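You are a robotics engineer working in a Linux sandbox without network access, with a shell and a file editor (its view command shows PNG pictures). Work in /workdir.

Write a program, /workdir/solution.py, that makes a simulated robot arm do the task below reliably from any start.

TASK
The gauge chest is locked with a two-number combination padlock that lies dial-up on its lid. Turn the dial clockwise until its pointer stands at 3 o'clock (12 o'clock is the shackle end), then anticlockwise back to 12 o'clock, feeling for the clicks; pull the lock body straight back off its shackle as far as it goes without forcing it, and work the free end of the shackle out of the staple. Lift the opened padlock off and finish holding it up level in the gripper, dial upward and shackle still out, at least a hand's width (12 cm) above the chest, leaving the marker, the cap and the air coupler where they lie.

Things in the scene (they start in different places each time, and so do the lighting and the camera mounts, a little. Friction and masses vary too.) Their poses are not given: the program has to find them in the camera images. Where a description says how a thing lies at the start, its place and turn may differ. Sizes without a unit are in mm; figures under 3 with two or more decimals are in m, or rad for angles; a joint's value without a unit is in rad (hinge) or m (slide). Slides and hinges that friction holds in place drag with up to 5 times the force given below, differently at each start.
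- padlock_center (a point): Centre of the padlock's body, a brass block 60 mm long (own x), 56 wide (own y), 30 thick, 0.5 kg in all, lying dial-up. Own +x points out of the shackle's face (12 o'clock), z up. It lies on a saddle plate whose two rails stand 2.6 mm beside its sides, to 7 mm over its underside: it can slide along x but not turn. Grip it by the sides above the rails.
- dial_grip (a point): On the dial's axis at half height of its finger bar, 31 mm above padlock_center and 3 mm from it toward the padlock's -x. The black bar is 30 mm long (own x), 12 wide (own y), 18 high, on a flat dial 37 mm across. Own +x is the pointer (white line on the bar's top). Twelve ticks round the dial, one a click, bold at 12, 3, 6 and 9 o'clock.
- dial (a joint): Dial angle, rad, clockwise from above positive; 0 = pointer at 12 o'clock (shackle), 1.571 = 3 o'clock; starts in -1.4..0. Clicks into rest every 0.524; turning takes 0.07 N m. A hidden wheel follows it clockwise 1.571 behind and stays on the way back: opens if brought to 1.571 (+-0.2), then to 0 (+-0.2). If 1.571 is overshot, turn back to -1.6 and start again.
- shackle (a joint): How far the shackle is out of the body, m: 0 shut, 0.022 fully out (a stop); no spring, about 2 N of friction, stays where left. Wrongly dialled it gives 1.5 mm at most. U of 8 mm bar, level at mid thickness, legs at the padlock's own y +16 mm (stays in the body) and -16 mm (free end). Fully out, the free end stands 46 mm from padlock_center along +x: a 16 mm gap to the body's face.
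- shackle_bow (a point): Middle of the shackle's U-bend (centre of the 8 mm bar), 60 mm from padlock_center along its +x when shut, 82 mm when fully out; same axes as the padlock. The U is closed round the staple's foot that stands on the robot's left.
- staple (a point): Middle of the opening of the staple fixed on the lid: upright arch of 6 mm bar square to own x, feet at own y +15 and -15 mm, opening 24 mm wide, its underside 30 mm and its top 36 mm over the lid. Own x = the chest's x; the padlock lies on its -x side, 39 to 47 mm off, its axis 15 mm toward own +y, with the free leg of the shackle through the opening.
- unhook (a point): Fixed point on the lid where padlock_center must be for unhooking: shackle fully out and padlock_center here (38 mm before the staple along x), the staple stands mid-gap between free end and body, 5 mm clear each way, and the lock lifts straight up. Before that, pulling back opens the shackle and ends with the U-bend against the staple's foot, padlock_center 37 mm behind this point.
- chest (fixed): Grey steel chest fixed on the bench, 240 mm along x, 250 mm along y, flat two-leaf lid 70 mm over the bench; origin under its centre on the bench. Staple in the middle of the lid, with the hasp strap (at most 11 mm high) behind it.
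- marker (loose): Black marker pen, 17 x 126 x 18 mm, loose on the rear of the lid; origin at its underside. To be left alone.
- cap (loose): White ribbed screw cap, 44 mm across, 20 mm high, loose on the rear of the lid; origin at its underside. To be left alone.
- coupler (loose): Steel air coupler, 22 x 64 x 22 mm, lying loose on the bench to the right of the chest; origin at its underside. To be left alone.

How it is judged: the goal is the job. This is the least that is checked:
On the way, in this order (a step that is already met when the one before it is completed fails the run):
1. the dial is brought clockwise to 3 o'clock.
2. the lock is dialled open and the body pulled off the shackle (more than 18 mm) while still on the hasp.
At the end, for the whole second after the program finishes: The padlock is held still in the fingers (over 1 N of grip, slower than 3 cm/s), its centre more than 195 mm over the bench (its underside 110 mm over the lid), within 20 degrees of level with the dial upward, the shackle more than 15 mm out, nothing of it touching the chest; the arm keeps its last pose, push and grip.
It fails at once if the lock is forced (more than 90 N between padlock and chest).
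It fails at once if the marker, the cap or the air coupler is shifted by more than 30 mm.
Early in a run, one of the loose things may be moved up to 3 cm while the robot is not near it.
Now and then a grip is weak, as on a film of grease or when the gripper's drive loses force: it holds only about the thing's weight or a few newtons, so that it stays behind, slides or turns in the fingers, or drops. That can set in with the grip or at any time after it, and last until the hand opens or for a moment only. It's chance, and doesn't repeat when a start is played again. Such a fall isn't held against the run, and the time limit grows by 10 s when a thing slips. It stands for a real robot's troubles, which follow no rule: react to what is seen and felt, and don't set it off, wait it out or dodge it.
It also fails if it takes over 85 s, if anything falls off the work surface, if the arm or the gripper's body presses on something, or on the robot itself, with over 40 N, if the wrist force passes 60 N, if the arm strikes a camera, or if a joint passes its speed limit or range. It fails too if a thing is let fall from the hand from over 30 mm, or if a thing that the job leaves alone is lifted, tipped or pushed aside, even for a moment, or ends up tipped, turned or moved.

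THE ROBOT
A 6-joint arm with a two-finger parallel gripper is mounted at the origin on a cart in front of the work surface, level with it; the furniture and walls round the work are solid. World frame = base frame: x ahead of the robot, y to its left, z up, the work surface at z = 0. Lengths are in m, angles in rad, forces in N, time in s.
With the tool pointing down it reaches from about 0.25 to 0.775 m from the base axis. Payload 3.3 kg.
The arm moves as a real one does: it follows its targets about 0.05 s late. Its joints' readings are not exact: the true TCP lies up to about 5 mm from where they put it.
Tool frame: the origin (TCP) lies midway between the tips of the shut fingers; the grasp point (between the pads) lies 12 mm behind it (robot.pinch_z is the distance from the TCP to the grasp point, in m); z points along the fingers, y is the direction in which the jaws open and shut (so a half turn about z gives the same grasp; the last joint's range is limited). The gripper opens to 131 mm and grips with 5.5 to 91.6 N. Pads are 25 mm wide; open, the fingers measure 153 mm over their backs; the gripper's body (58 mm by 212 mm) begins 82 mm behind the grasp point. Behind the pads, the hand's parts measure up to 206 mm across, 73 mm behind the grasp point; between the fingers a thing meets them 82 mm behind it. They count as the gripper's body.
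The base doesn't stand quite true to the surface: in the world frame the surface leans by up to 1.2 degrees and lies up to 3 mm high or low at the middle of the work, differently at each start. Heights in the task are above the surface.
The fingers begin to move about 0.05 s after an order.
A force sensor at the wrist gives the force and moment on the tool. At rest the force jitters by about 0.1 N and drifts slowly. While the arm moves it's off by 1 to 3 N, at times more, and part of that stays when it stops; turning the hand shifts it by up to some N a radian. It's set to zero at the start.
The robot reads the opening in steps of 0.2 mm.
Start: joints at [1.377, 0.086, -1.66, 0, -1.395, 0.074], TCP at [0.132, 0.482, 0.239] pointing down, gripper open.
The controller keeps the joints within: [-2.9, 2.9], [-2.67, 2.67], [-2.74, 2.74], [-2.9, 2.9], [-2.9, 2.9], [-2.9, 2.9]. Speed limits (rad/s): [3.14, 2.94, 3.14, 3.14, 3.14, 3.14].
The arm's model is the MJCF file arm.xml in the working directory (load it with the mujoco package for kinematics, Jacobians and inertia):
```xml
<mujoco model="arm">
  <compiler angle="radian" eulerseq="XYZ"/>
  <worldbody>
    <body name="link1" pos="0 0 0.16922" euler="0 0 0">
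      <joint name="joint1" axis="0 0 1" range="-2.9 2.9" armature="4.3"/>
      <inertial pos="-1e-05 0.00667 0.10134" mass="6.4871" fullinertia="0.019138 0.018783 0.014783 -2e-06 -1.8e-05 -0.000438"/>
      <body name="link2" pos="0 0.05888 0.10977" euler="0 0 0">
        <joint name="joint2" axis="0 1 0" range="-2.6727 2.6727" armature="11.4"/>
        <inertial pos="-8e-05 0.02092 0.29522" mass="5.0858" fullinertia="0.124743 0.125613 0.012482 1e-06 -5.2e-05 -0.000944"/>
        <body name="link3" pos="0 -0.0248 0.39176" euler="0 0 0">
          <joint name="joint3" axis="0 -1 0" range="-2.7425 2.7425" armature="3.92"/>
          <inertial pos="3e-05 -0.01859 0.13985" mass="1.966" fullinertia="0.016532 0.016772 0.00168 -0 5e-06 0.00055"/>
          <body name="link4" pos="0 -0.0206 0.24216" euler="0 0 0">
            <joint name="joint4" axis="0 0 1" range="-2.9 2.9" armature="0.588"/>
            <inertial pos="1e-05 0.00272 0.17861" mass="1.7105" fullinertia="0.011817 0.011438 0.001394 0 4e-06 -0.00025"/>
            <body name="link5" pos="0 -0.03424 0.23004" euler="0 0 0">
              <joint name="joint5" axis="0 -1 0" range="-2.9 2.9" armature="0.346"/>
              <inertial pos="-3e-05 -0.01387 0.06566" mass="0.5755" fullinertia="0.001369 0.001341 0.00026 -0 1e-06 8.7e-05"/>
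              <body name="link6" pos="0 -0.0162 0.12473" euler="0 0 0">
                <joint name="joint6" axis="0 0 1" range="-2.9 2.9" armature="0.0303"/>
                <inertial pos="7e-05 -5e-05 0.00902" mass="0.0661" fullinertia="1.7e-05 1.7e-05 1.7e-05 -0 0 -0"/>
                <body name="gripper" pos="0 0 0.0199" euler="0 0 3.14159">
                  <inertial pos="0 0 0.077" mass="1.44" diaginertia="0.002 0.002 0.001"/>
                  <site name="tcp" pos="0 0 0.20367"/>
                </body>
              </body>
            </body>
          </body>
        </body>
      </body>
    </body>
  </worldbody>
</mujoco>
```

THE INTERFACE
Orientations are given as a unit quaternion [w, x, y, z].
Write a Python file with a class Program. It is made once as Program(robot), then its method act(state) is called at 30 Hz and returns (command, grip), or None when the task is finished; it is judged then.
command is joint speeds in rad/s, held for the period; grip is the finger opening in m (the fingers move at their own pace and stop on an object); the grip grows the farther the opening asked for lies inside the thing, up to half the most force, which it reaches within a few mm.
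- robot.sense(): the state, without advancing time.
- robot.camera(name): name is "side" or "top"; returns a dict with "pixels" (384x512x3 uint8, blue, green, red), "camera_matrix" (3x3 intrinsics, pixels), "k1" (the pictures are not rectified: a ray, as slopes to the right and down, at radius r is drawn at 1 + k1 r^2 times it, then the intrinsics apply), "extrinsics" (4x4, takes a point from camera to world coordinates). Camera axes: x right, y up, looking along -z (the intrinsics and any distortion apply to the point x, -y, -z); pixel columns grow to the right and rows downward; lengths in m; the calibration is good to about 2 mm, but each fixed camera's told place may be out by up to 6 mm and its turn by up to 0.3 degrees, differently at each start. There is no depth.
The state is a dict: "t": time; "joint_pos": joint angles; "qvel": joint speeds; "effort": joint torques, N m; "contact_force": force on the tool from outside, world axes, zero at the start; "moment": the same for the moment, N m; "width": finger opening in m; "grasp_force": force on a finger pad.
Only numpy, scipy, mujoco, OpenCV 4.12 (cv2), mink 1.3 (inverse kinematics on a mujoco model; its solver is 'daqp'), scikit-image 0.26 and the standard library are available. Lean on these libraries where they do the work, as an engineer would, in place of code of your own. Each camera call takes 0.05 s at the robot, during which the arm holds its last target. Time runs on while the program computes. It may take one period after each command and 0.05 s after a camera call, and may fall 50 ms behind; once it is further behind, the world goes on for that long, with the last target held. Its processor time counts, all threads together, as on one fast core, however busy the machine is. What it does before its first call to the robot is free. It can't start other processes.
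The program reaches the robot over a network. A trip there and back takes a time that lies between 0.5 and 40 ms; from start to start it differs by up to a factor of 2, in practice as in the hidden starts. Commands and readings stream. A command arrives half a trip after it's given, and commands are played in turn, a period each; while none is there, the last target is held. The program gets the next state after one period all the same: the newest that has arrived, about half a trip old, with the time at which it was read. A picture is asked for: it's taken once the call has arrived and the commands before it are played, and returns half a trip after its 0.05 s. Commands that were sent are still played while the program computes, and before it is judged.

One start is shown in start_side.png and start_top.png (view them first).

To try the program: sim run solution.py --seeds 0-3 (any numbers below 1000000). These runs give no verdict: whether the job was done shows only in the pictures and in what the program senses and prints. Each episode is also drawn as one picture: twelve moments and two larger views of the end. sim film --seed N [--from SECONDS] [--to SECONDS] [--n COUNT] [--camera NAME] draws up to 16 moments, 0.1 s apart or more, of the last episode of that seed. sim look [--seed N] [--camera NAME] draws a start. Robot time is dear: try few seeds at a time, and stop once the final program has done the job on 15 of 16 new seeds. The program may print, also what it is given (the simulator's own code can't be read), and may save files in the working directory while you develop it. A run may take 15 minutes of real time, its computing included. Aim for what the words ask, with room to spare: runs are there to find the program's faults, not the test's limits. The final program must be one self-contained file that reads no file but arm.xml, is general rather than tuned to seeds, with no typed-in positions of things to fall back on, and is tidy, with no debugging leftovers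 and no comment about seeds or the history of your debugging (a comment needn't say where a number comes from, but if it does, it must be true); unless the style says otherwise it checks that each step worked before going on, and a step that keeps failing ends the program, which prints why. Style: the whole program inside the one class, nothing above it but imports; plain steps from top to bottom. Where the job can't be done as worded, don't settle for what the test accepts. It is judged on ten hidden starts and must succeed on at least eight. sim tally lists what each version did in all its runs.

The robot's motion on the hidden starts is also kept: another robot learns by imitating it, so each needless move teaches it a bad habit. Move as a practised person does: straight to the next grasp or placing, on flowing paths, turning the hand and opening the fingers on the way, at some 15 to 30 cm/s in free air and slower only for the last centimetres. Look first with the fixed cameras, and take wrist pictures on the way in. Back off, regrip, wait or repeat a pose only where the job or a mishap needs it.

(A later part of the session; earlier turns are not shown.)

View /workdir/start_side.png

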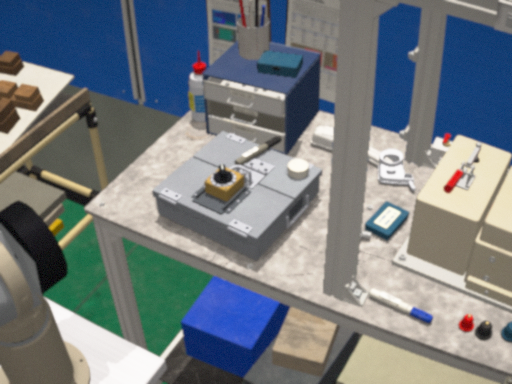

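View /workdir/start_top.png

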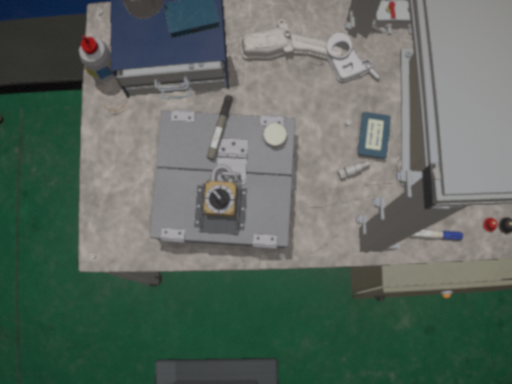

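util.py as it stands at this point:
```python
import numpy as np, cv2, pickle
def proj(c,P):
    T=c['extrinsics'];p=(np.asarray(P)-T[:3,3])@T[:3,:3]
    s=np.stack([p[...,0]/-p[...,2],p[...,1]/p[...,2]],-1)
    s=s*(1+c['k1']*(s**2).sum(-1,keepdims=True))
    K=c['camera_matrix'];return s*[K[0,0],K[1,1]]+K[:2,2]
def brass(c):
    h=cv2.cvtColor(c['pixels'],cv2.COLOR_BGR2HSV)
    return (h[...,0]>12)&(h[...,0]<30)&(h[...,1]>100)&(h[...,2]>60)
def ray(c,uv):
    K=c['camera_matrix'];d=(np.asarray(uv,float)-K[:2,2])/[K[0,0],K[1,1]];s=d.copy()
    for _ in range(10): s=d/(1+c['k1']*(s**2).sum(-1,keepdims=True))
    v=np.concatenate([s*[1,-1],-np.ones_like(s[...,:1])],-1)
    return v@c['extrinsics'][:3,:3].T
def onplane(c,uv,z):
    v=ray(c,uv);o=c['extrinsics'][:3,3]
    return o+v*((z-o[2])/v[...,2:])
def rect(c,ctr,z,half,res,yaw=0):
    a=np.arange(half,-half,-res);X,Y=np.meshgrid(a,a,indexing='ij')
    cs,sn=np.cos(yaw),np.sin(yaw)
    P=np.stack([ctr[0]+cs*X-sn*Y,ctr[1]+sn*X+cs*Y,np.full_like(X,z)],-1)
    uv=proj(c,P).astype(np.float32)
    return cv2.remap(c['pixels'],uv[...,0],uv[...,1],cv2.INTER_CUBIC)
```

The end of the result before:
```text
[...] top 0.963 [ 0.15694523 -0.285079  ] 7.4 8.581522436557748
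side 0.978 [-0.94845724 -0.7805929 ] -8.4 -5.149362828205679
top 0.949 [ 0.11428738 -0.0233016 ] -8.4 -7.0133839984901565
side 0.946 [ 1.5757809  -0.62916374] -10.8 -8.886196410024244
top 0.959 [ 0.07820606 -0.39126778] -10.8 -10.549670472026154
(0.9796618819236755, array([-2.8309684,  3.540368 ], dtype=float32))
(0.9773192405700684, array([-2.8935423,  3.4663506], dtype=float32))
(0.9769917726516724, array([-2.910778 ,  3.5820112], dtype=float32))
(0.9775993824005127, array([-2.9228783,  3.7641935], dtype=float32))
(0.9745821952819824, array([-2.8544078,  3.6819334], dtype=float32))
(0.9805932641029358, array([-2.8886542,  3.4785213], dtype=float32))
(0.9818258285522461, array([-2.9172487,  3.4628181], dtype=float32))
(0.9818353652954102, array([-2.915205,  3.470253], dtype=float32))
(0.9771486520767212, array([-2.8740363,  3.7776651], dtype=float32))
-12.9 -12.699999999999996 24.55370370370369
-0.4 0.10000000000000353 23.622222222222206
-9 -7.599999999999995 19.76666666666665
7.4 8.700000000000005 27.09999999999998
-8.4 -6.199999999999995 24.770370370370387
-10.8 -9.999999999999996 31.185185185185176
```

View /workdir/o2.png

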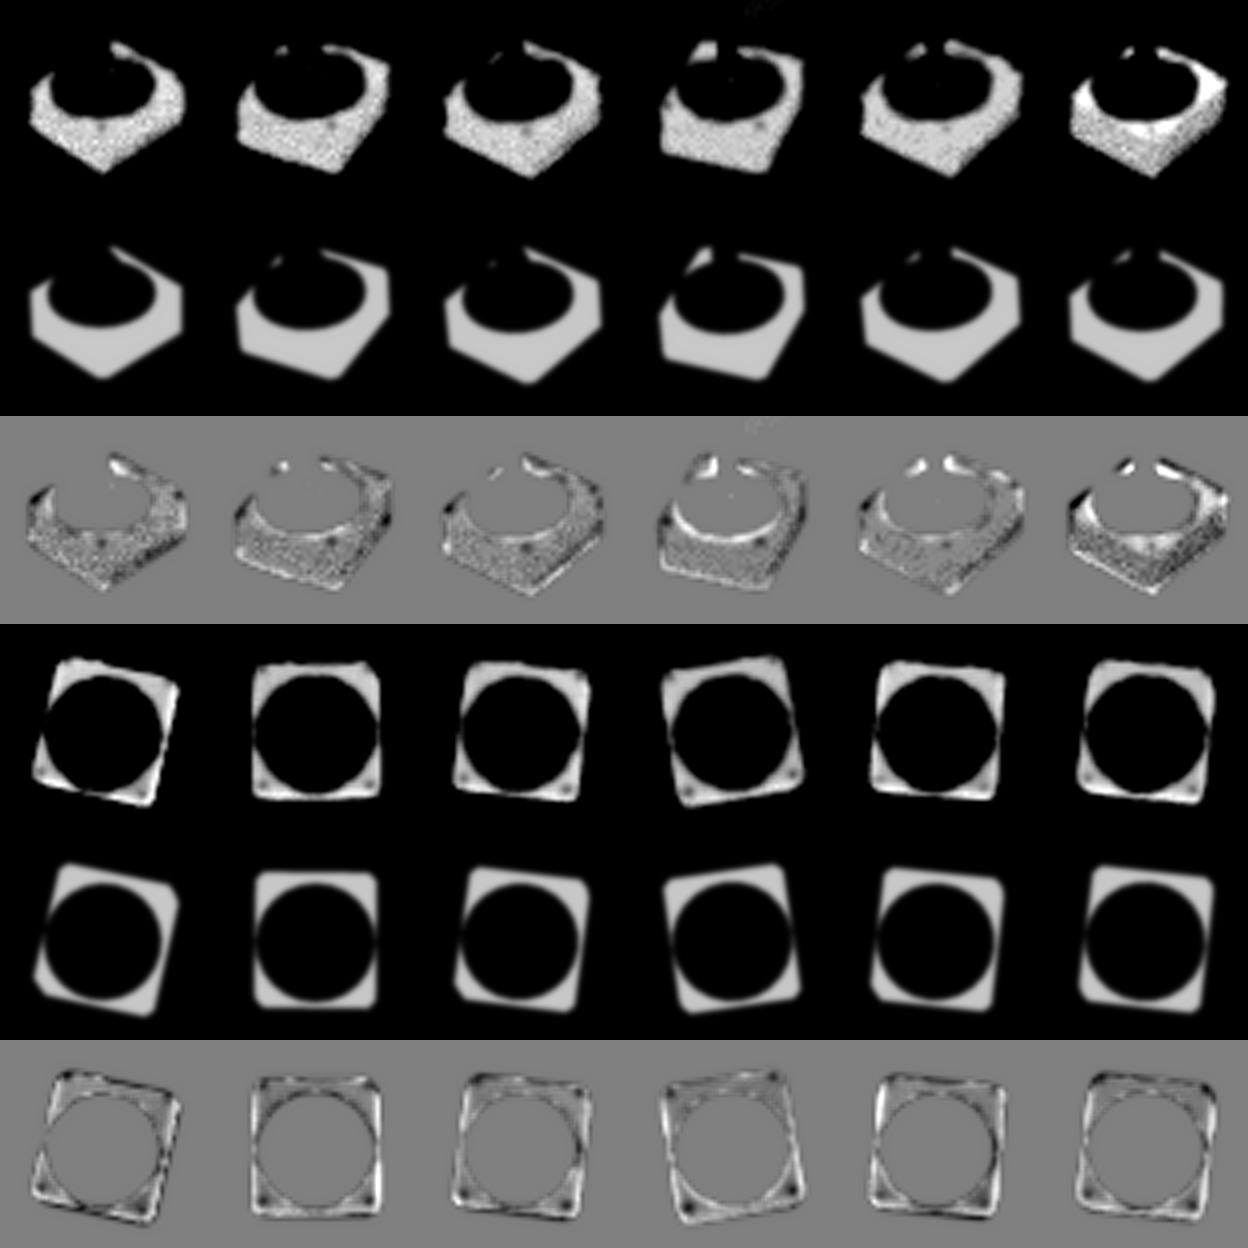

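```bash
cd /workdir; cat > solution.py <<'E'
import itertools
from collections import deque

import cv2
import mink
import mujoco
import numpy as np
from scipy.spatial.transform import Rotation


class Program:
    """Dials a combination padlock open, takes it off its staple and holds it up.

    The steps are generators that yield one joint-speed command per control period.
    Positions are in the frame of the arm's own joint readings; the side camera is tied
    to that frame by finding the finger pads in its picture.
    """

    DT = 1 / 30
    UP = np.array([0.0, 0.0, 1.0])
    CREEP = 0.012           # speed while feeling for a contact
    TRIES = 5

    LOCK_HEIGHT = 0.089     # of the lock's centre over the bench, until it has been felt
    BODY_WIDTH = 0.056
    BAR_WIDTH = 0.012
    DIAL_BACK = 0.003       # from the lock's centre to the dial's axis
    DIAL_TOP = 0.022        # from the lock's centre to the flat dial
    BAR_TOP = 0.040
    GRIP_AHEAD = 0.004      # the body is held ahead of its centre, as the shackle weighs too
    GRIP_BELOW = 0.003      # fingertips under the lock's centre, 5 mm over the rails
    OPEN_TRAVEL = 0.032     # from the start to the stop of the opened lock, +-4 mm
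    UNHOOK = 0.037          # from that stop to where the staple stands mid-gap
    LIFT = 0.14

    def __init__(self, robot):
        self.robot = robot
        model = mujoco.MjModel.from_xml_path("arm.xml")
        self.target = mink.Configuration(model)
        self.measured = mink.Configuration(model)
        self.task = mink.FrameTask("tcp", "site", position_cost=1.0, orientation_cost=0.3)
        self.forces = deque(maxlen=6)
        self.grip = 0.131
        self.side_shift = np.zeros(2)
        self.steps = self.job()

    def act(self, state):
        self.read(state)
        try:
            speeds = next(self.steps, None)
        except RuntimeError as reason:
            print(f"Giving up at {state['t']:.1f} s: {reason}")
            return None
        return None if speeds is None else (speeds, self.grip)

    # ---- the job ----

    def job(self):
        self.target.update(self.state["joint_pos"])
        self.pos, self.yaw = self.tcp.copy(), self.tcp_yaw
        self.survey()
        yield from self.reach_dial()
        yield from self.dial([np.pi / 2, 0.0])
        yield from self.grip_body()
        yield from self.pull_open()
        yield from self.unhook()
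        yield from self.lift()

    def survey(self):
        top, side = self.picture("top"), self.picture("side")
        self.first_side = side
        guess = self.spot_brass([top, side])
        self.dial_angle = 0.0
        self.lock_yaw = self.find_yaw([top, side], guess, np.arange(-0.6, 0.61, 0.1))
        self.lock, score = self.find_lock(top, guess, self.lock_yaw)
        self.dial_angle = self.find_pointer(top)
        self.lock_yaw = self.find_yaw([top, side], self.lock, self.lock_yaw + np.linspace(-0.08, 0.08, 5))
        self.chest_yaw = self.lock_yaw
        self.along = self.turn(self.chest_yaw)[:, 0]
        seen, s2 = self.find_lock(side, self.lock, self.lock_yaw)
        self.lock_pixel = self.project(side, seen)
        print("survey", self.lock, seen, self.lock_yaw, self.dial_angle, score, s2)

    def dial_axis(self, height):
        return self.lock - self.DIAL_BACK * self.turn(self.lock_yaw)[:, 0] + height * self.UP

    def reach_dial(self):
        hover = self.dial_axis(self.BAR_TOP + 0.035)
        via = np.r_[0.8 * hover[:2] + 0.2 * self.pos[:2], self.pos[2]]
        self.grip = 0.030
        yield from self.move(hover, self.lock_yaw - self.dial_angle, speed=0.28, via=via)
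        yield from self.pause(2)
        self.calibrate_side()
        top_lock = self.lock
        self.lock = self.on_level(self.first_side, self.lock_pixel - self.side_shift, self.lock[2])
        print("shift", self.side_shift, self.lock - top_lock)
        rest = self.rest_force()
        goal = self.dial_axis(self.DIAL_TOP - 0.010)
        via = self.dial_axis(self.BAR_TOP + 0.015)
        touched = yield from self.move(goal, speed=0.08, via=via, creep=0.018, until=lambda: self.force[2] - rest[2] > 3.5)
        height = self.tcp[2] - self.DIAL_TOP
        print("touch", touched, height, self.state["t"])
        self.lock = self.on_level(self.first_side, self.lock_pixel - self.side_shift, height)
        self.home = self.lock.copy()
        yield from self.move(self.dial_axis(self.DIAL_TOP + 0.003), speed=0.03)

    def dial(self, angles):
        yield from self.close_on(self.BAR_WIDTH)
        print("bar", self.state["width"], self.state["grasp_force"], self.tcp - self.dial_axis(self.DIAL_TOP))
        for angle in angles:
            yield from self.move(self.pos, self.lock_yaw - angle, speed=0.2)
            yield from self.pause(3)
            self.dial_angle = angle
            print("dial", self.state["width"], self.look_at_lock() - self.home)

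    def look_at_lock(self):
        seen, score = self.find_lock(self.picture("side"), self.lock, self.lock_yaw, hand=True)
        print("   score", score)
        return seen

    def body_grip(self):
        return self.lock + self.GRIP_AHEAD * self.turn(self.lock_yaw)[:, 0] - self.GRIP_BELOW * self.UP

    def grip_body(self):
        self.grip = self.BODY_WIDTH + 0.018
        while self.state["width"] < self.BODY_WIDTH:
            yield from self.pause(1)
        rest = self.rest_force()
        hit = yield from self.move(self.body_grip(), self.lock_yaw, speed=0.06, until=lambda: self.force[2] - rest[2] > 6)
        yield from self.pause(2)
        self.rest = self.rest_force()
        yield from self.close_on(self.BODY_WIDTH)
        print("body", hit, self.state["width"], self.state["grasp_force"], self.tcp - self.body_grip(), self.look_at_lock() - self.home)

    def pull_open(self):
        goal = self.pos - (self.OPEN_TRAVEL + 0.014) * self.along + 0.001 * self.UP
        stopped = yield from self.move(goal, speed=0.035, creep=0.019, until=lambda: (self.force - self.rest) @ self.along > 18)
        self.lock = self.lock + self.tcp - self.body_grip()
        self.lock[2] = self.home[2]
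        seen = self.look_at_lock()
        print("pull", stopped, (self.lock - self.home) @ self.along, (seen - self.home) @ self.along, self.force - self.rest, self.state["t"])
        self.stop = self.tcp.copy()

    def unhook(self):
        goal = self.pos + ((self.stop - self.pos) @ self.along + self.UNHOOK) * self.along
        yield from self.move(goal, speed=0.06)
        yield from self.pause(2)
        self.lock = self.lock + self.tcp - self.body_grip()
        self.lock[2] = self.home[2]
        seen = self.look_at_lock()
        print("unhook", (self.tcp - self.stop) @ self.along, (seen - self.home) @ self.along, self.force - self.rest)

    def lift(self):
        hit = yield from self.move(self.pos + 0.03 * self.UP, speed=0.04, until=lambda: self.force[2] - self.rest[2] < -15)
        if not hit:
            yield from self.move(self.pos + (self.LIFT - 0.03) * self.UP, speed=0.15)
        yield from self.pause(4)
        self.lock = self.lock + self.tcp - self.body_grip()
        print("lift", hit, self.look_at_lock() - self.lock, self.force - self.rest, self.state["t"])

    # ---- motion ----

    def read(self, state):
        self.state = state
        self.force = np.array(state["contact_force"])
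        self.forces.append(self.force)
        self.measured.update(state["joint_pos"])
        self.hand = self.measured.get_transform_frame_to_world("tcp", "site").as_matrix()
        self.tcp = self.hand[:3, 3].copy()
        self.tcp_yaw = np.arctan2(self.hand[1, 0], self.hand[0, 0])

    def rest_force(self):
        return np.mean(self.forces, axis=0)

    @staticmethod
    def turn(yaw):
        return Rotation.from_euler("z", yaw).as_matrix()

    def command(self, pos, yaw):
        """Joint speeds that bring the target to the given tool-down pose in one period."""
        self.pos, self.yaw = pos, yaw
        down = mink.SO3.from_matrix(self.turn(yaw) @ np.diag([1.0, -1.0, -1.0]))
        self.task.set_target(mink.SE3.from_rotation_and_translation(down, pos))
        before = self.target.q.copy()
        for _ in range(2):
            self.target.integrate_inplace(mink.solve_ik(self.target, [self.task], 1.0, "daqp", 1e-6), 1.0)
        return (self.target.q - before) / self.DT

    def pause(self, periods):
        for _ in range(periods):
            yield np.zeros(6)

    def move(self, goal, yaw=None, speed=0.25, via=None, creep=0.0, until=None):
        """Glide to the goal, bending toward `via` and creeping over the last `creep` metres.

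        Returns True if `until` ended the move early.
        """
        start, start_yaw = self.pos, self.yaw
        yaw = start_yaw if yaw is None else yaw
        via = (start + goal) / 2 if via is None else via
        u = np.linspace(0, 1, 50)[:, None]
        path = np.c_[(1 - u) ** 2 * start + 2 * u * (1 - u) * via + u ** 2 * goal, start_yaw + u * (yaw - start_yaw)]
        strides = np.linalg.norm(np.diff(path, axis=0) * [1, 1, 1, 0.12], axis=1)  # a radian counts as 12 cm
        arc = np.r_[0, np.cumsum(strides)]
        acceleration = min(0.6, 4 * speed)
        done = pace = 0.0
        while done < arc[-1]:
            braking = np.sqrt(1.6 * acceleration * max(arc[-1] - creep - done, 0))
            pace = min(pace + acceleration * self.DT, speed, max(braking, self.CREEP))
            done += pace * self.DT
            pose = np.array([np.interp(done, arc, column) for column in path.T])
            yield self.command(pose[:3], pose[3])
            if until is not None and until():
                return True
        return False

    def close_on(self, width):
        """Close the fingers gently on a thing of the given width."""
        self.grip = min(self.grip, self.state["width"])
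        while self.grip > width - 0.010:
            self.grip = max(self.grip - 0.06 * self.DT, width - 0.010)
            yield from self.pause(1)
        yield from self.pause(4)

    # ---- vision ----

    def picture(self, name):
        """A camera's picture, with a map of how yellow (brass, finger pads) each pixel is."""
        view = dict(self.robot.camera(name))
        self.read(self.robot.sense())
        blue, green, red = cv2.split(view["pixels"].astype(np.float32))
        view["yellow"] = (red - blue) / (red + green + blue + 10) * (green > 0.5 * red)
        view["shift"] = self.side_shift if name == "side" else np.zeros(2)
        return view

    @staticmethod
    def project(view, points):
        pose, matrix = view["extrinsics"], view["camera_matrix"]
        local = (points - pose[:3, 3]) @ pose[:3, :3]
        slopes = local[..., :2] / local[..., 2:] * [-1, 1]
        slopes = slopes * (1 + view["k1"] * np.sum(slopes ** 2, axis=-1, keepdims=True))
        return slopes * np.diag(matrix)[:2] + matrix[:2, 2] + view["shift"]

    def on_level(self, view, pixel, height):
        """The point at the given height that is seen at the pixel."""
        pose = view["extrinsics"]
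        slopes = cv2.undistortPoints(np.reshape(pixel - view["shift"], (1, 1, 2)), view["camera_matrix"],
                                     np.array([view["k1"], 0, 0, 0])).ravel()
        ray = pose[:3, :3] @ [slopes[0], -slopes[1], -1]
        return pose[:3, 3] + ray * (height - pose[2, 3]) / ray[2]

    def sample(self, view, image, points):
        pixels = self.project(view, points).astype(np.float32)
        return cv2.remap(image, pixels[..., 0], pixels[..., 1], cv2.INTER_LINEAR)

    def spot_brass(self, views):
        """The place in reach where all the cameras see most brass at the lock's height."""
        x, y = np.meshgrid(np.arange(0.25, 0.78, 0.004), np.arange(-0.4, 0.4, 0.004))
        grid = np.dstack([x, y, np.full_like(x, self.LOCK_HEIGHT)])
        maps = [self.sample(v, np.float32(v["yellow"] > 0.14), grid + 0.008 * self.UP) for v in views]
        share = np.min([cv2.GaussianBlur(m, (0, 0), 6) for m in maps], axis=0)
        if share.max() < 0.04:
            raise RuntimeError("no padlock in sight")
        return grid[np.unravel_index(share.argmax(), share.shape)]

    @staticmethod
    def box(low, high):
        return np.array(list(itertools.product(*zip(low, high))))

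    def lock_solids(self, centre, yaw):
        """The lock as convex solids (corners, is yellow), in the order they cover each other."""
        body = np.vstack([self.box((-0.029, -0.024, -0.010), (0.029, 0.024, 0.015)),
                          self.box((-0.026, -0.027, -0.010), (0.026, 0.027, 0.015))])
        ring = np.array([(0.027 * np.cos(a), 0.027 * np.sin(a), z)
                         for a in np.linspace(0, 2 * np.pi, 24) for z in (0.015, 0.0165)])
        bar = self.box((-0.015, -0.006, self.DIAL_TOP), (0.015, 0.006, self.BAR_TOP)) @ self.turn(-self.dial_angle).T
        rail = self.box((-0.07, -0.0336, -0.015), (0.03, -0.0306, -0.008))
        axis = np.array([-self.DIAL_BACK, 0, 0])
        parts = [(body, 1), (ring + axis, 0), (bar + axis, 0), (rail, 0)]
        return [(corners @ self.turn(yaw).T + centre, yellow) for corners, yellow in parts]

    def finger_solids(self, view):
        """The far and the near finger as the camera sees them, each a list of solids."""
        eye = (view["extrinsics"][:3, 3] - self.tcp) @ self.hand[:3, 1]
        half = self.state["width"] / 2
        fingers = []
        for side in (-1, 1) if eye > 0 else (1, -1):
            pad = self.box((-0.010, side * (half + 0.001), -0.045), (0.010, side * (half + 0.002), 0))
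            back = self.box((-0.011, side * (half + 0.002), -0.08), (0.011, side * (half + 0.008), 0))
            parts = [(back, 0), (pad, 1)] if side * eye < half else [(pad, 1), (back, 0)]
            fingers.append([(corners @ self.hand[:3, :3].T + self.tcp, yellow) for corners, yellow in parts])
        return fingers

    def match(self, view, solids, centre, half=26, reach=10):
        """Draw the solids and slide the drawing over the picture: (pixel offset, correlation)."""
        fine = 4
        corner = np.round(self.project(view, centre)) - half
        drawing = np.zeros((2 * half * fine, 2 * half * fine), np.float32)
        for corners, yellow in solids:
            outline = ((self.project(view, corners) - corner + 0.5) * fine - 0.5) * 16
            cv2.fillConvexPoly(drawing, cv2.convexHull(np.round(outline).astype(np.int32)), yellow, shift=4)
        drawing = cv2.GaussianBlur(drawing, (0, 0), 0.7 * fine)
        size = 2 * (half + reach)
        window = cv2.getRectSubPix(view["yellow"], (size, size), tuple(corner + half - 0.5))
        window = np.clip(window - np.median(window) - 0.06, 0, 0.2)
        window = cv2.resize(window, None, fx=fine, fy=fine, interpolation=cv2.INTER_CUBIC)
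        scores = cv2.matchTemplate(window, drawing, cv2.TM_CCOEFF_NORMED)
        _, score, _, (column, row) = cv2.minMaxLoc(scores[1:-1, 1:-1])
        around = scores[row:row + 3, column:column + 3]
        peak = [(a - c) / (2 * (a - 2 * b + c) - 1e-9) for a, b, c in (around[1], around[:, 1])]
        return (np.array([column, row]) + 1 + np.clip(peak, -1, 1)) / fine - reach, score

    def find_lock(self, view, guess, yaw, hand=False):
        """The lock's centre at the height of the guess, and how well it matches."""
        far, near = self.finger_solids(view) if hand else ([], [])
        for _ in range(3 if hand else 1):
            offset, score = self.match(view, far + self.lock_solids(guess, yaw) + near, guess)
            guess = self.on_level(view, self.project(view, guess) + offset, guess[2])
        return guess, score

    def find_yaw(self, views, guess, yaws):
        scores = [sum(self.find_lock(view, guess, yaw)[1] for view in views) for yaw in yaws]
        best = np.clip(np.argmax(scores), 2, len(yaws) - 3)
        a, b, _ = np.polyfit(yaws[best - 2:best + 3], scores[best - 2:best + 3], 2)
        return np.clip(-b / (2 * a), yaws[best - 2], yaws[best + 2])

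    def find_pointer(self, top):
        """The dial's angle, from the white line on the black bar."""
        angles = np.radians(np.arange(-180, 180, 2))
        rays = np.c_[np.cos(self.lock_yaw - angles), np.sin(self.lock_yaw - angles), 0 * angles]
        points = self.dial_axis(self.BAR_TOP) + np.linspace(0.005, 0.012, 8)[:, None, None] * rays
        light = self.sample(top, top["pixels"].mean(axis=2, dtype=np.float32), points).mean(axis=0)
        weights = np.maximum(light - (light.max() + np.median(light)) / 2, 0)
        return np.angle(weights @ np.exp(1j * angles))

    def calibrate_side(self):
        """Tie the side camera to the joint readings by where it sees the finger pads."""
        side = self.picture("side")
        far, near = self.finger_solids(side)
        offset, score = self.match(side, far + near, self.tcp + 0.018 * self.UP, half=20)
        print("pads", score)
        self.side_shift = self.side_shift + offset
E
cat > dev.py <<'E'
import sys, pickle, os, numpy as np
sys.path.insert(0,'/workdir')
import solution
np.set_printoptions(precision=4,suppress=True,linewidth=200)
class Program(solution.Program):
    def __init__(s,r):
        super().__init__(r); s.log=[]; s.pics=[]
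    def picture(s,n):
        v=super().picture(n); s.pics.append(dict(v,name=n,hand=s.hand.copy(),w=s.state['width'],t=s.state['t'])); return v
    def act(s,st):
        out=super().act(st)
        s.log.append(dict(st,tcp=s.tcp,cmd=s.pos.copy(),yaw=s.yaw,tyaw=s.tcp_yaw,grip=s.grip))
        if out is None:
            n='/workdir/data/r%d.pkl'%int(abs(s.pics[0]['extrinsics'][0,3])*1e6%1e5); print(n)
            pickle.dump((s.log,s.pics),open(n,'wb'))
        return out
E
cat > pl.py <<'E'
import sys,pickle,numpy as np,cv2
def plot(f):
    log,_=pickle.load(open(f,'rb'));g=lambda k:np.array([l[k] for l in log]);t=g('t')
    rows=[('F',g('contact_force')),('M',g('moment')),('err mm',np.clip((g('tcp')-g('cmd'))*1e3,-6,6)),('w/gf',np.c_[np.minimum(g('width')*1e3,80),g('grasp_force')]),('yaw,z*10',np.c_[g('tyaw'),g('tcp')[:,2]*10])]
    W,H=1600,220;im=np.full((H*len(rows),W,3),255,np.uint8);X=lambda t_:(t_/t[-1]*(W-70)+60)
    for i,(n,a) in enumerate(rows):
        lo,hi=a.min(),a.max();Y=lambda v:i*H+H-15-(v-lo)/(hi-lo)*(H-30)
        for v in np.linspace(lo,hi,5): cv2.line(im,(60,int(Y(v))),(W,int(Y(v))),(220,)*3);cv2.putText(im,'%.2f'%v,(0,int(Y(v))),0,.4,0)
        for s in range(int(t[-1])+1): cv2.line(im,(int(X(s)),i*H),(int(X(s)),i*H+H),(220,)*3);cv2.putText(im,str(s),(int(X(s)),i*H+H-2),0,.4,0)
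        for k,c in zip(range(a.shape[1]),((0,0,255),(0,160,0),(255,0,0))): cv2.polylines(im,[np.c_[X(t),Y(a[:,k])].astype(np.int32)],False,c,1,cv2.LINE_AA)
        cv2.putText(im,n,(70,i*H+15),0,.6,0)
    return im
cv2.imwrite('o.png',np.vstack([plot(f'data/r{f}.pkl') for f in sys.argv[1:]]))
E
sim run dev.py --seeds 0-1
```

```text
seed 0: ran (16.82 s, 0.07 s of it while the program computed)
  peaks (forces smoothed over 0.04 s; joint_speed as a share of its limit): {'wrist_N': 23.42, 'joint_speed': 0.54}
  printed:
    survey [ 0.4986 -0.1239  0.089 ] [ 0.4866 -0.1237  0.089 ] 0.013329889341043464 -0.9656697449136441 0.9503494501113892 0.9826315641403198
    pads 0.9732274413108826
    shift [-2.923   3.5798] [-0.0001  0.0001  0.    ]
    touch True 0.09250426730240835 4.5333
    bar 0.011682 45.68502724170685 [ 0.0001 -0.0006  0.0029]
       score 0.9722431898117065
    dial 0.011682 [-0.0046 -0.002   0.    ]
       score 0.9435056447982788
    dial 0.011682 [-0.0036 -0.0008  0.    ]
       score 0.9458932280540466
    body False 0.055836 45.78617513179779 [ 0.0003 -0.0001 -0.0001] [-0.004   0.0003 -0.    ]
       score 0.9447203874588013
    pull True -0.03173181424862596 -0.03547015738281738 [ 18.2886   1.1219 -13.6492] 12.3833
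       score 0.9499354362487793
    unhook 0.0375326077291045 0.0026310386302035 [-0.275  -0.1478 -5.5817]
       score 0.9480190873146057
    lift False [-0.0028 -0.0011  0.    ] [-0.0662 -0.0257 -5.713 ] 15.525
    /workdir/data/r839.pkl
seed 1: ran (16.35 s, 0.07 s of it while the program computed)
  peaks (forces smoothed over 0.04 s; joint_speed as a share of its limit): {'wrist_N': 24.29, 'joint_speed': 0.57}
  printed:
    survey [ 0.5136 -0.0925  0.089 ] [ 0.5153 -0.106   0.089 ] 0.1515770056007451 -0.4259685320795128 0.9631515145301819 0.9657182693481445
    pads 0.9289447665214539
    shift [1.0525 1.5115] [ 0.0047 -0.0094  0.    ]
    touch True 0.09024197317908997 4.7
    bar 0.011682 45.72704315185547 [ 0.     -0.0004  0.0026]
       score 0.965108335018158
    dial 0.011682 [-0.0018 -0.0023  0.    ]
       score 0.9066265821456909
    dial 0.011682 [-0.0007  0.      0.    ]
       score 0.9505153298377991
    body False 0.055836 45.79383909702301 [ 0.0002 -0.     -0.0002] [-0.0027 -0.0015  0.    ]
       score 0.9503861665725708
    pull True -0.028498959584155038 -0.030774559393133456 [ 19.2636   2.3577 -14.9135] 11.9083
       score 0.9567152261734009
    unhook 0.037604704626679274 0.006944014062570031 [-0.1562 -0.1416 -6.1377]
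       score 0.9494847059249878
    lift False [-0.0011 -0.0018  0.    ] [-0.3473  0.1931 -6.2761] 15.05
    /workdir/data/r23032.pkl
seed 0 drawn, picture: /workdir/pics/film_9_0.png
seed 1 drawn, picture: /workdir/pics/film_9_1.png
2 run
```

```bash
cd /workdir; python pl.py 839 23032
```

View /workdir/o.png

View /workdir/pics/film_9_0.png

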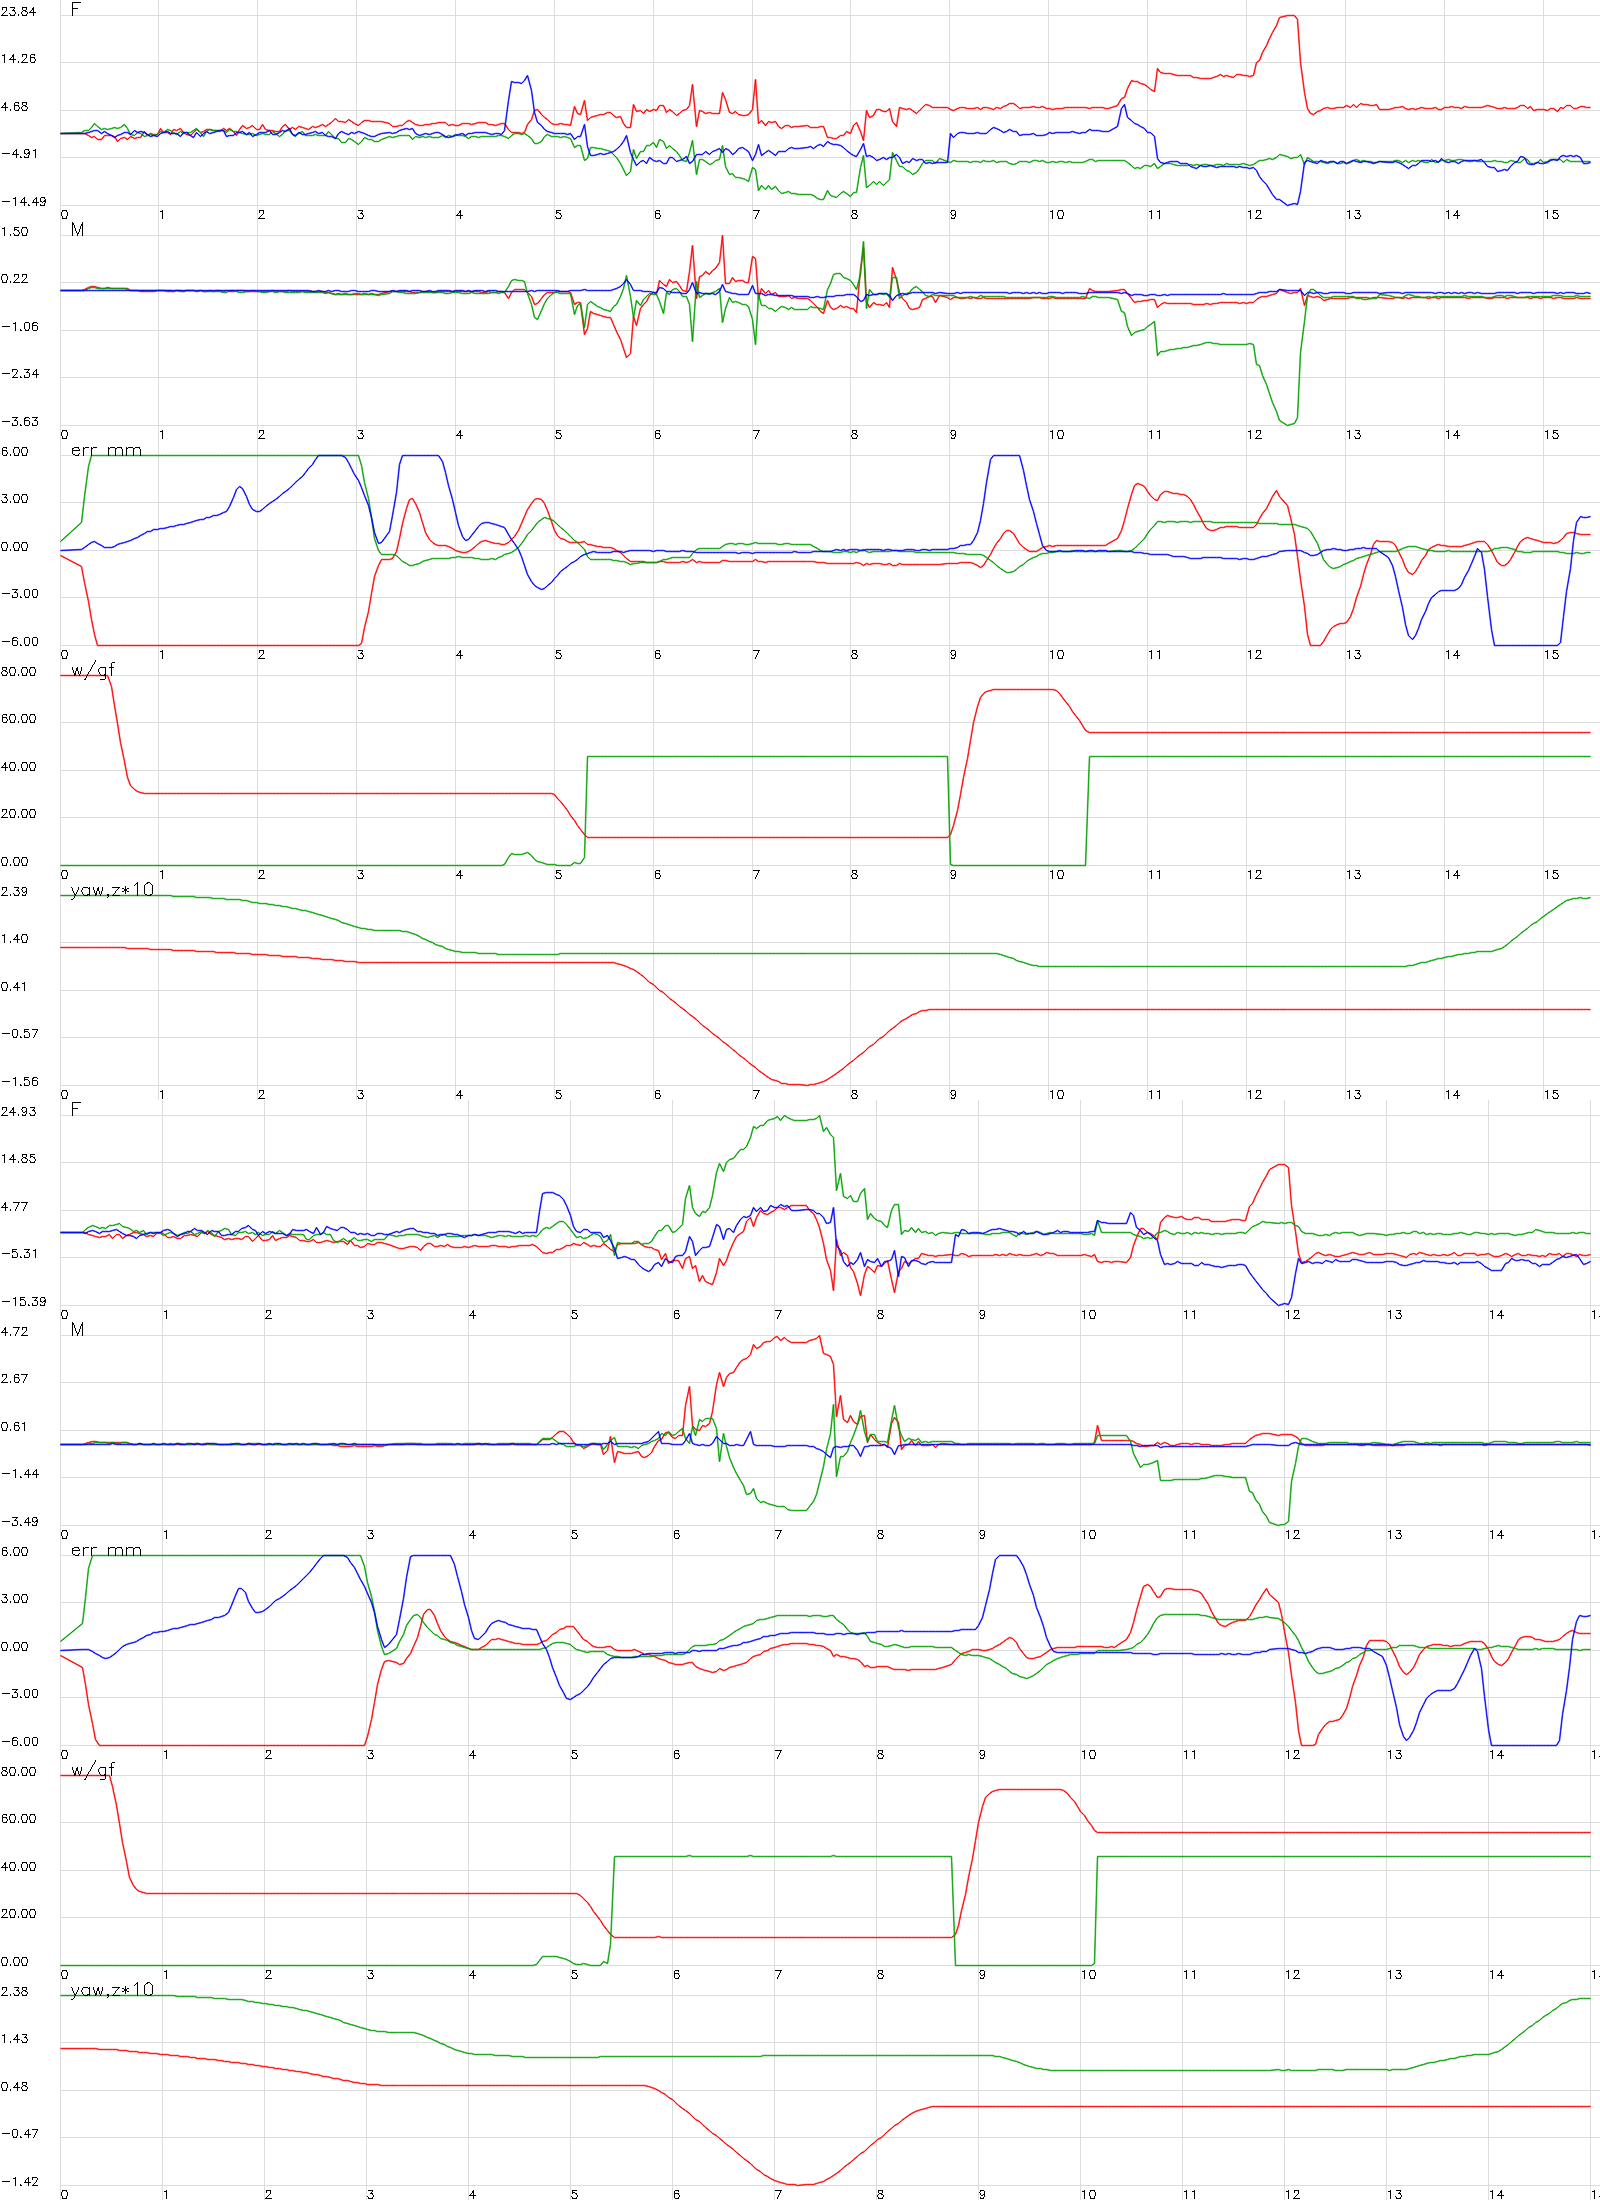

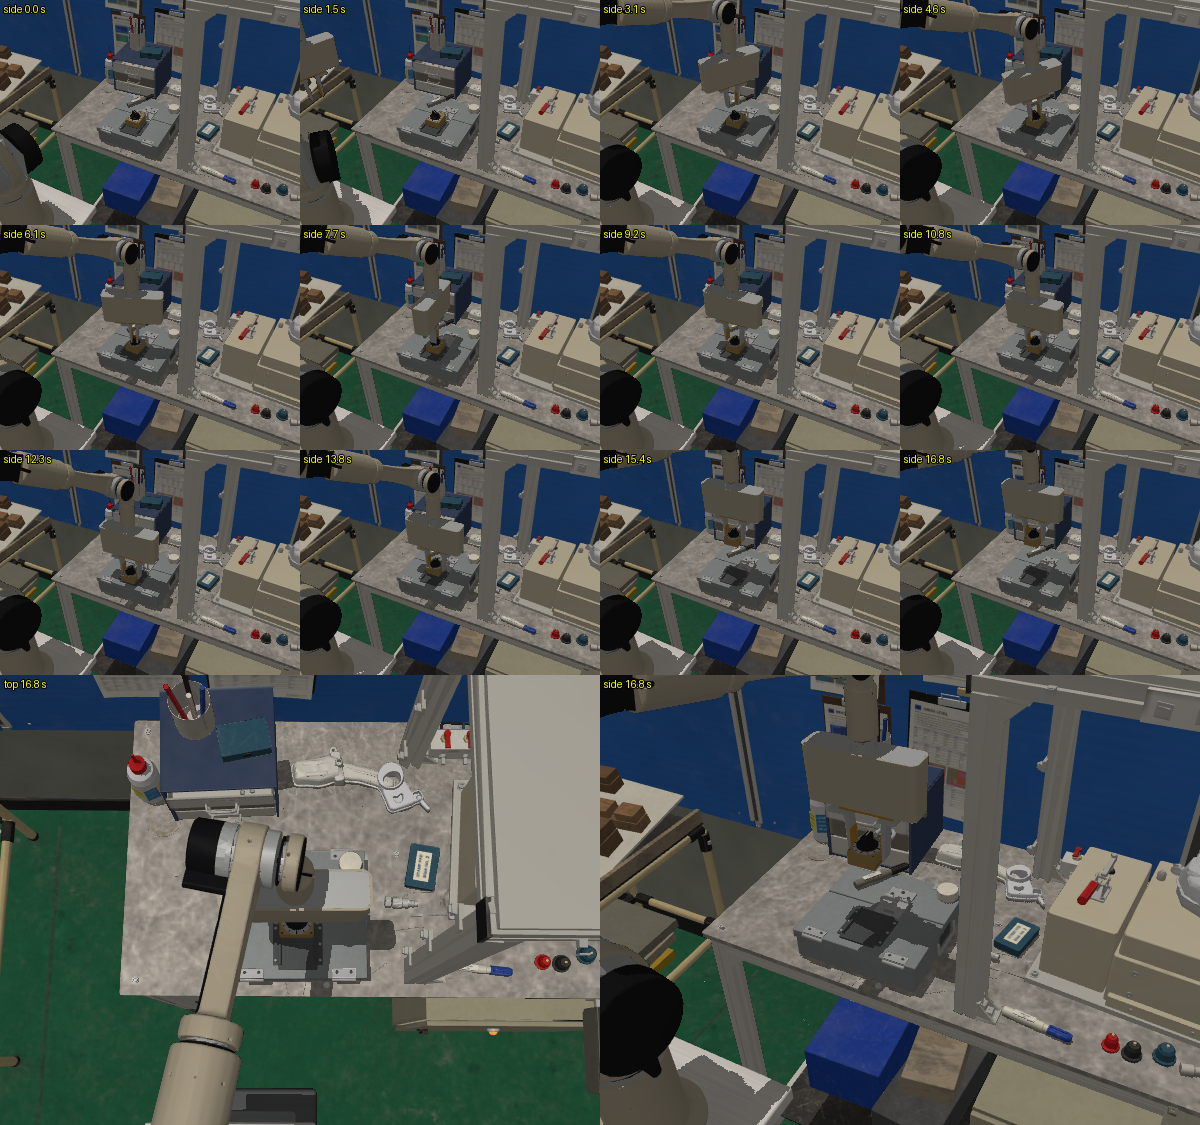

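```bash
cd /workdir; cat > v7.py <<'E'
import pickle,numpy as np,cv2,solution
from util import proj
rows=[]
for f in (839,23032):
    log,pics=pickle.load(open(f'data/r{f}.pkl','rb'));row=[]
    for p in pics[2:]:
        u,v=proj(p,p['hand'][:3,3]).astype(int)
        row.append(cv2.resize(p['pixels'][v-36:v+44,u-36:u+36],None,fx=4,fy=4,interpolation=cv2.INTER_CUBIC))
    rows.append(np.hstack(row))
    L=[l for l in log if 5.3<l['t']<8.8];y=np.array([l['tyaw'] for l in L]);m=np.array([l['moment'][2] for l in L])
    im=np.full((300,rows[-1].shape[1],3),255,np.uint8)
    ly={839:.013,23032:.152}[f]
    X=lambda a:(a+1.2)*650;Y=lambda m:150-m*300
    for k in range(-2,4):cv2.line(im,(int(X(k*.524)),0),(int(X(k*.524)),300),(200,)*3)
    for k in (-.2,0,.2):cv2.line(im,(0,int(Y(k))),(3000,int(Y(k))),(200,)*3)
    cv2.polylines(im,[np.c_[X(ly-y),Y(m)].astype(np.int32)],False,(200,0,0),1,cv2.LINE_AA);rows.append(im)
cv2.imwrite('o.png',np.vstack(rows))
E
python v7.py
```

View /workdir/o.png

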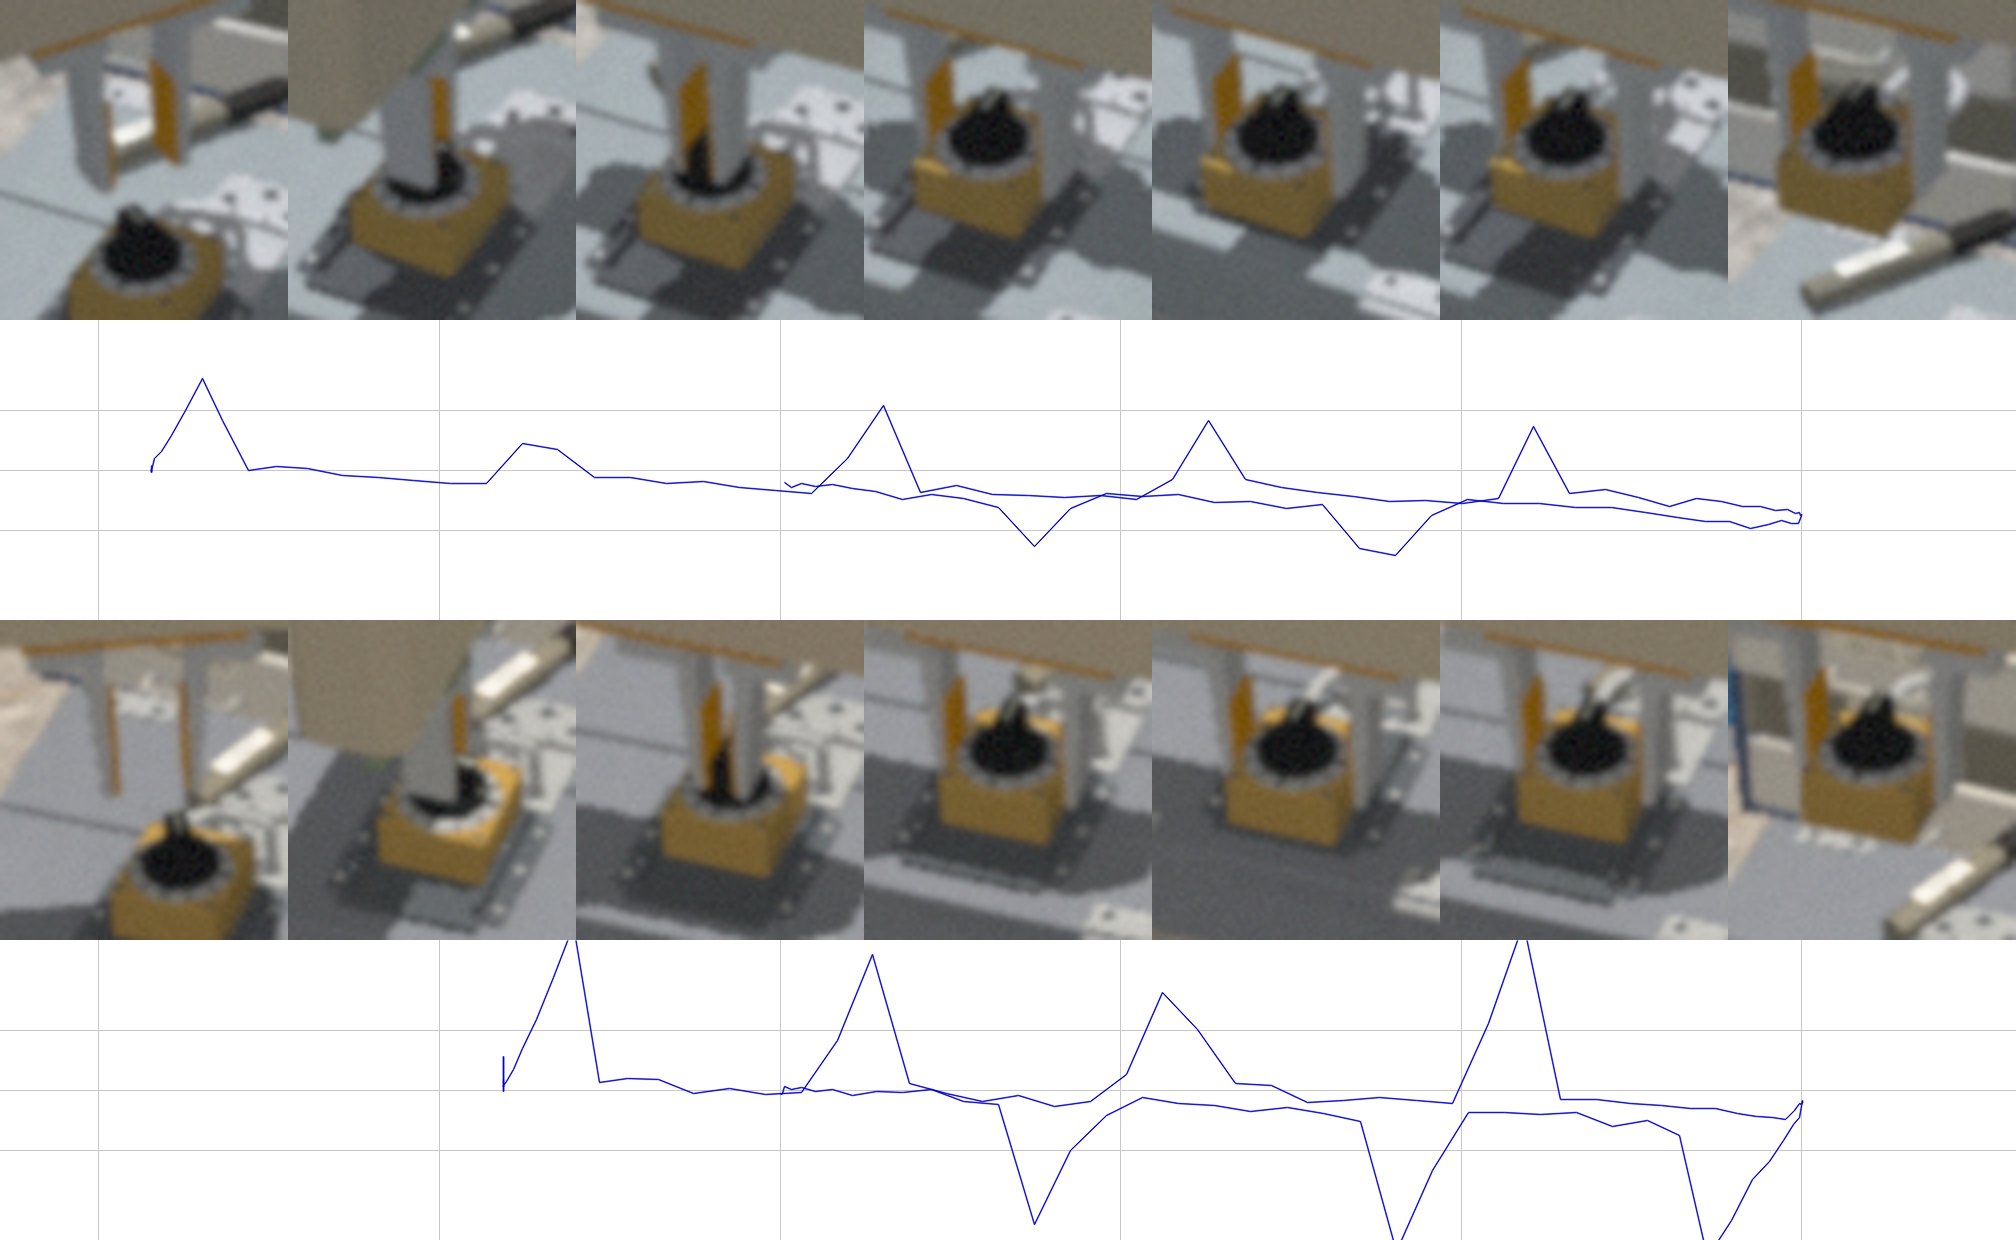

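```bash
cd /workdir; cat > v8.py <<'E'
import pickle,numpy as np,cv2,solution,io,contextlib
from scipy.optimize import minimize
np.set_printoptions(precision=2,suppress=True,linewidth=200)
P=solution.Program(None)
X=dict()
def solids(centre,yaw):
    s=P;a,b,c,rz,rr=X['x'][:5]/1e3
    body=np.vstack([s.box((-.029+a,-.027+a,-b),(.029-a,.027-a,c)),s.box((-.029,-.024,-b+a),(.029,.024,c-a)),s.box((-.026,-.027,-b+a),(.026,.027,c-a))])
    ring=np.array([(rr*np.cos(t),rr*np.sin(t),z) for t in np.linspace(0,2*np.pi,24) for z in (rz,rz+.0015)])
    bar=s.box((-.015,-.006,.022),(.015,.006,.04))@s.turn(-s.dial_angle).T
    ax=np.array([-.003,0,0]);rail=s.box((-0.07,-0.0336,-0.015),(0.03,-0.0306,-0.008))
    return [(k@s.turn(yaw).T+centre,y) for k,y in [(body,1),(ring+ax,0),(bar+ax,0)]+([(rail,0)] if X['rail'] else [])]
P.lock_solids=solids
D=[(pickle.load(open(f'data/r{f}.pkl','rb'))[1],z,y,a) for f,z,y,a in((839,.0925,.013,-.97),(23032,.0902,.152,-.43))]
def ev(x,show=False):
    X['x']=x;tot=0
    for pics,z,yaw,a in D:
        sh=pics[3]['shift']
        for i in (1,3,4,5,7,8):
            p=dict(pics[i],shift=sh);q=pics[max(i,3)];P.hand=q['hand'];P.tcp=q['hand'][:3,3];P.state={'width':q['w']};X['rail']=i<8
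            P.dial_angle={1:a,3:1.57}.get(i,0)
            g=P.tcp+P.turn(yaw)[:,0]*(.003 if i<5 else -.004);g[2]=z if i<8 else P.tcp[2]+.003
            e,sc=P.find_lock(p,g,yaw,hand=i>1);tot+=sc
            if show:print(i,round(sc,3),((e-g)@P.turn(yaw))[:2]*1e3)
    return -tot
ev(np.array([0,10,15,15,27]),True)
x0=np.array([1,13,14,15,27.])
f=lambda v:ev(np.r_[v[:3],15,v[3]])
r=minimize(f,x0[[0,1,2,4]],method='Nelder-Mead',options=dict(maxfev=60,initial_simplex=np.vstack([x0[[0,1,2,4]],x0[[0,1,2,4]]+np.eye(4)*1.5])));print(r.x)
ev(np.r_[r.x[:3],15,r.x[3]],True)
E
python v8.py
```

```text
1 0.973 [ 0.81 -0.36]
3 0.97 [-3.84 -2.24]
4 0.939 [-2.6  -0.56]
5 0.946 [-3.99 -0.03]
7 0.95 [-2.86  0.56]
8 0.941 [-2.64 -1.45]
1 0.959 [-0.68 -2.1 ]
3 0.96 [-2.74 -4.04]
4 0.904 [ 0.52 -0.21]
5 0.952 [-2.92 -1.28]
7 0.957 [-1.92 -0.89]
8 0.943 [-1.27 -1.81]
[ 2.31 12.44 15.15 25.94]
1 0.985 [ 1.01 -0.25]
3 0.982 [-3.9  -2.36]
4 0.953 [-2.62 -0.66]
5 0.959 [-4.21  0.57]
7 0.961 [-3.15  1.1 ]
8 0.945 [-2.71 -0.85]
1 0.977 [-0.32 -1.99]
3 0.965 [-2.72 -4.2 ]
4 0.923 [ 0.67 -0.2 ]
5 0.965 [-2.83 -0.72]
7 0.969 [-1.79 -0.31]
8 0.953 [-1.21 -1.29]
```

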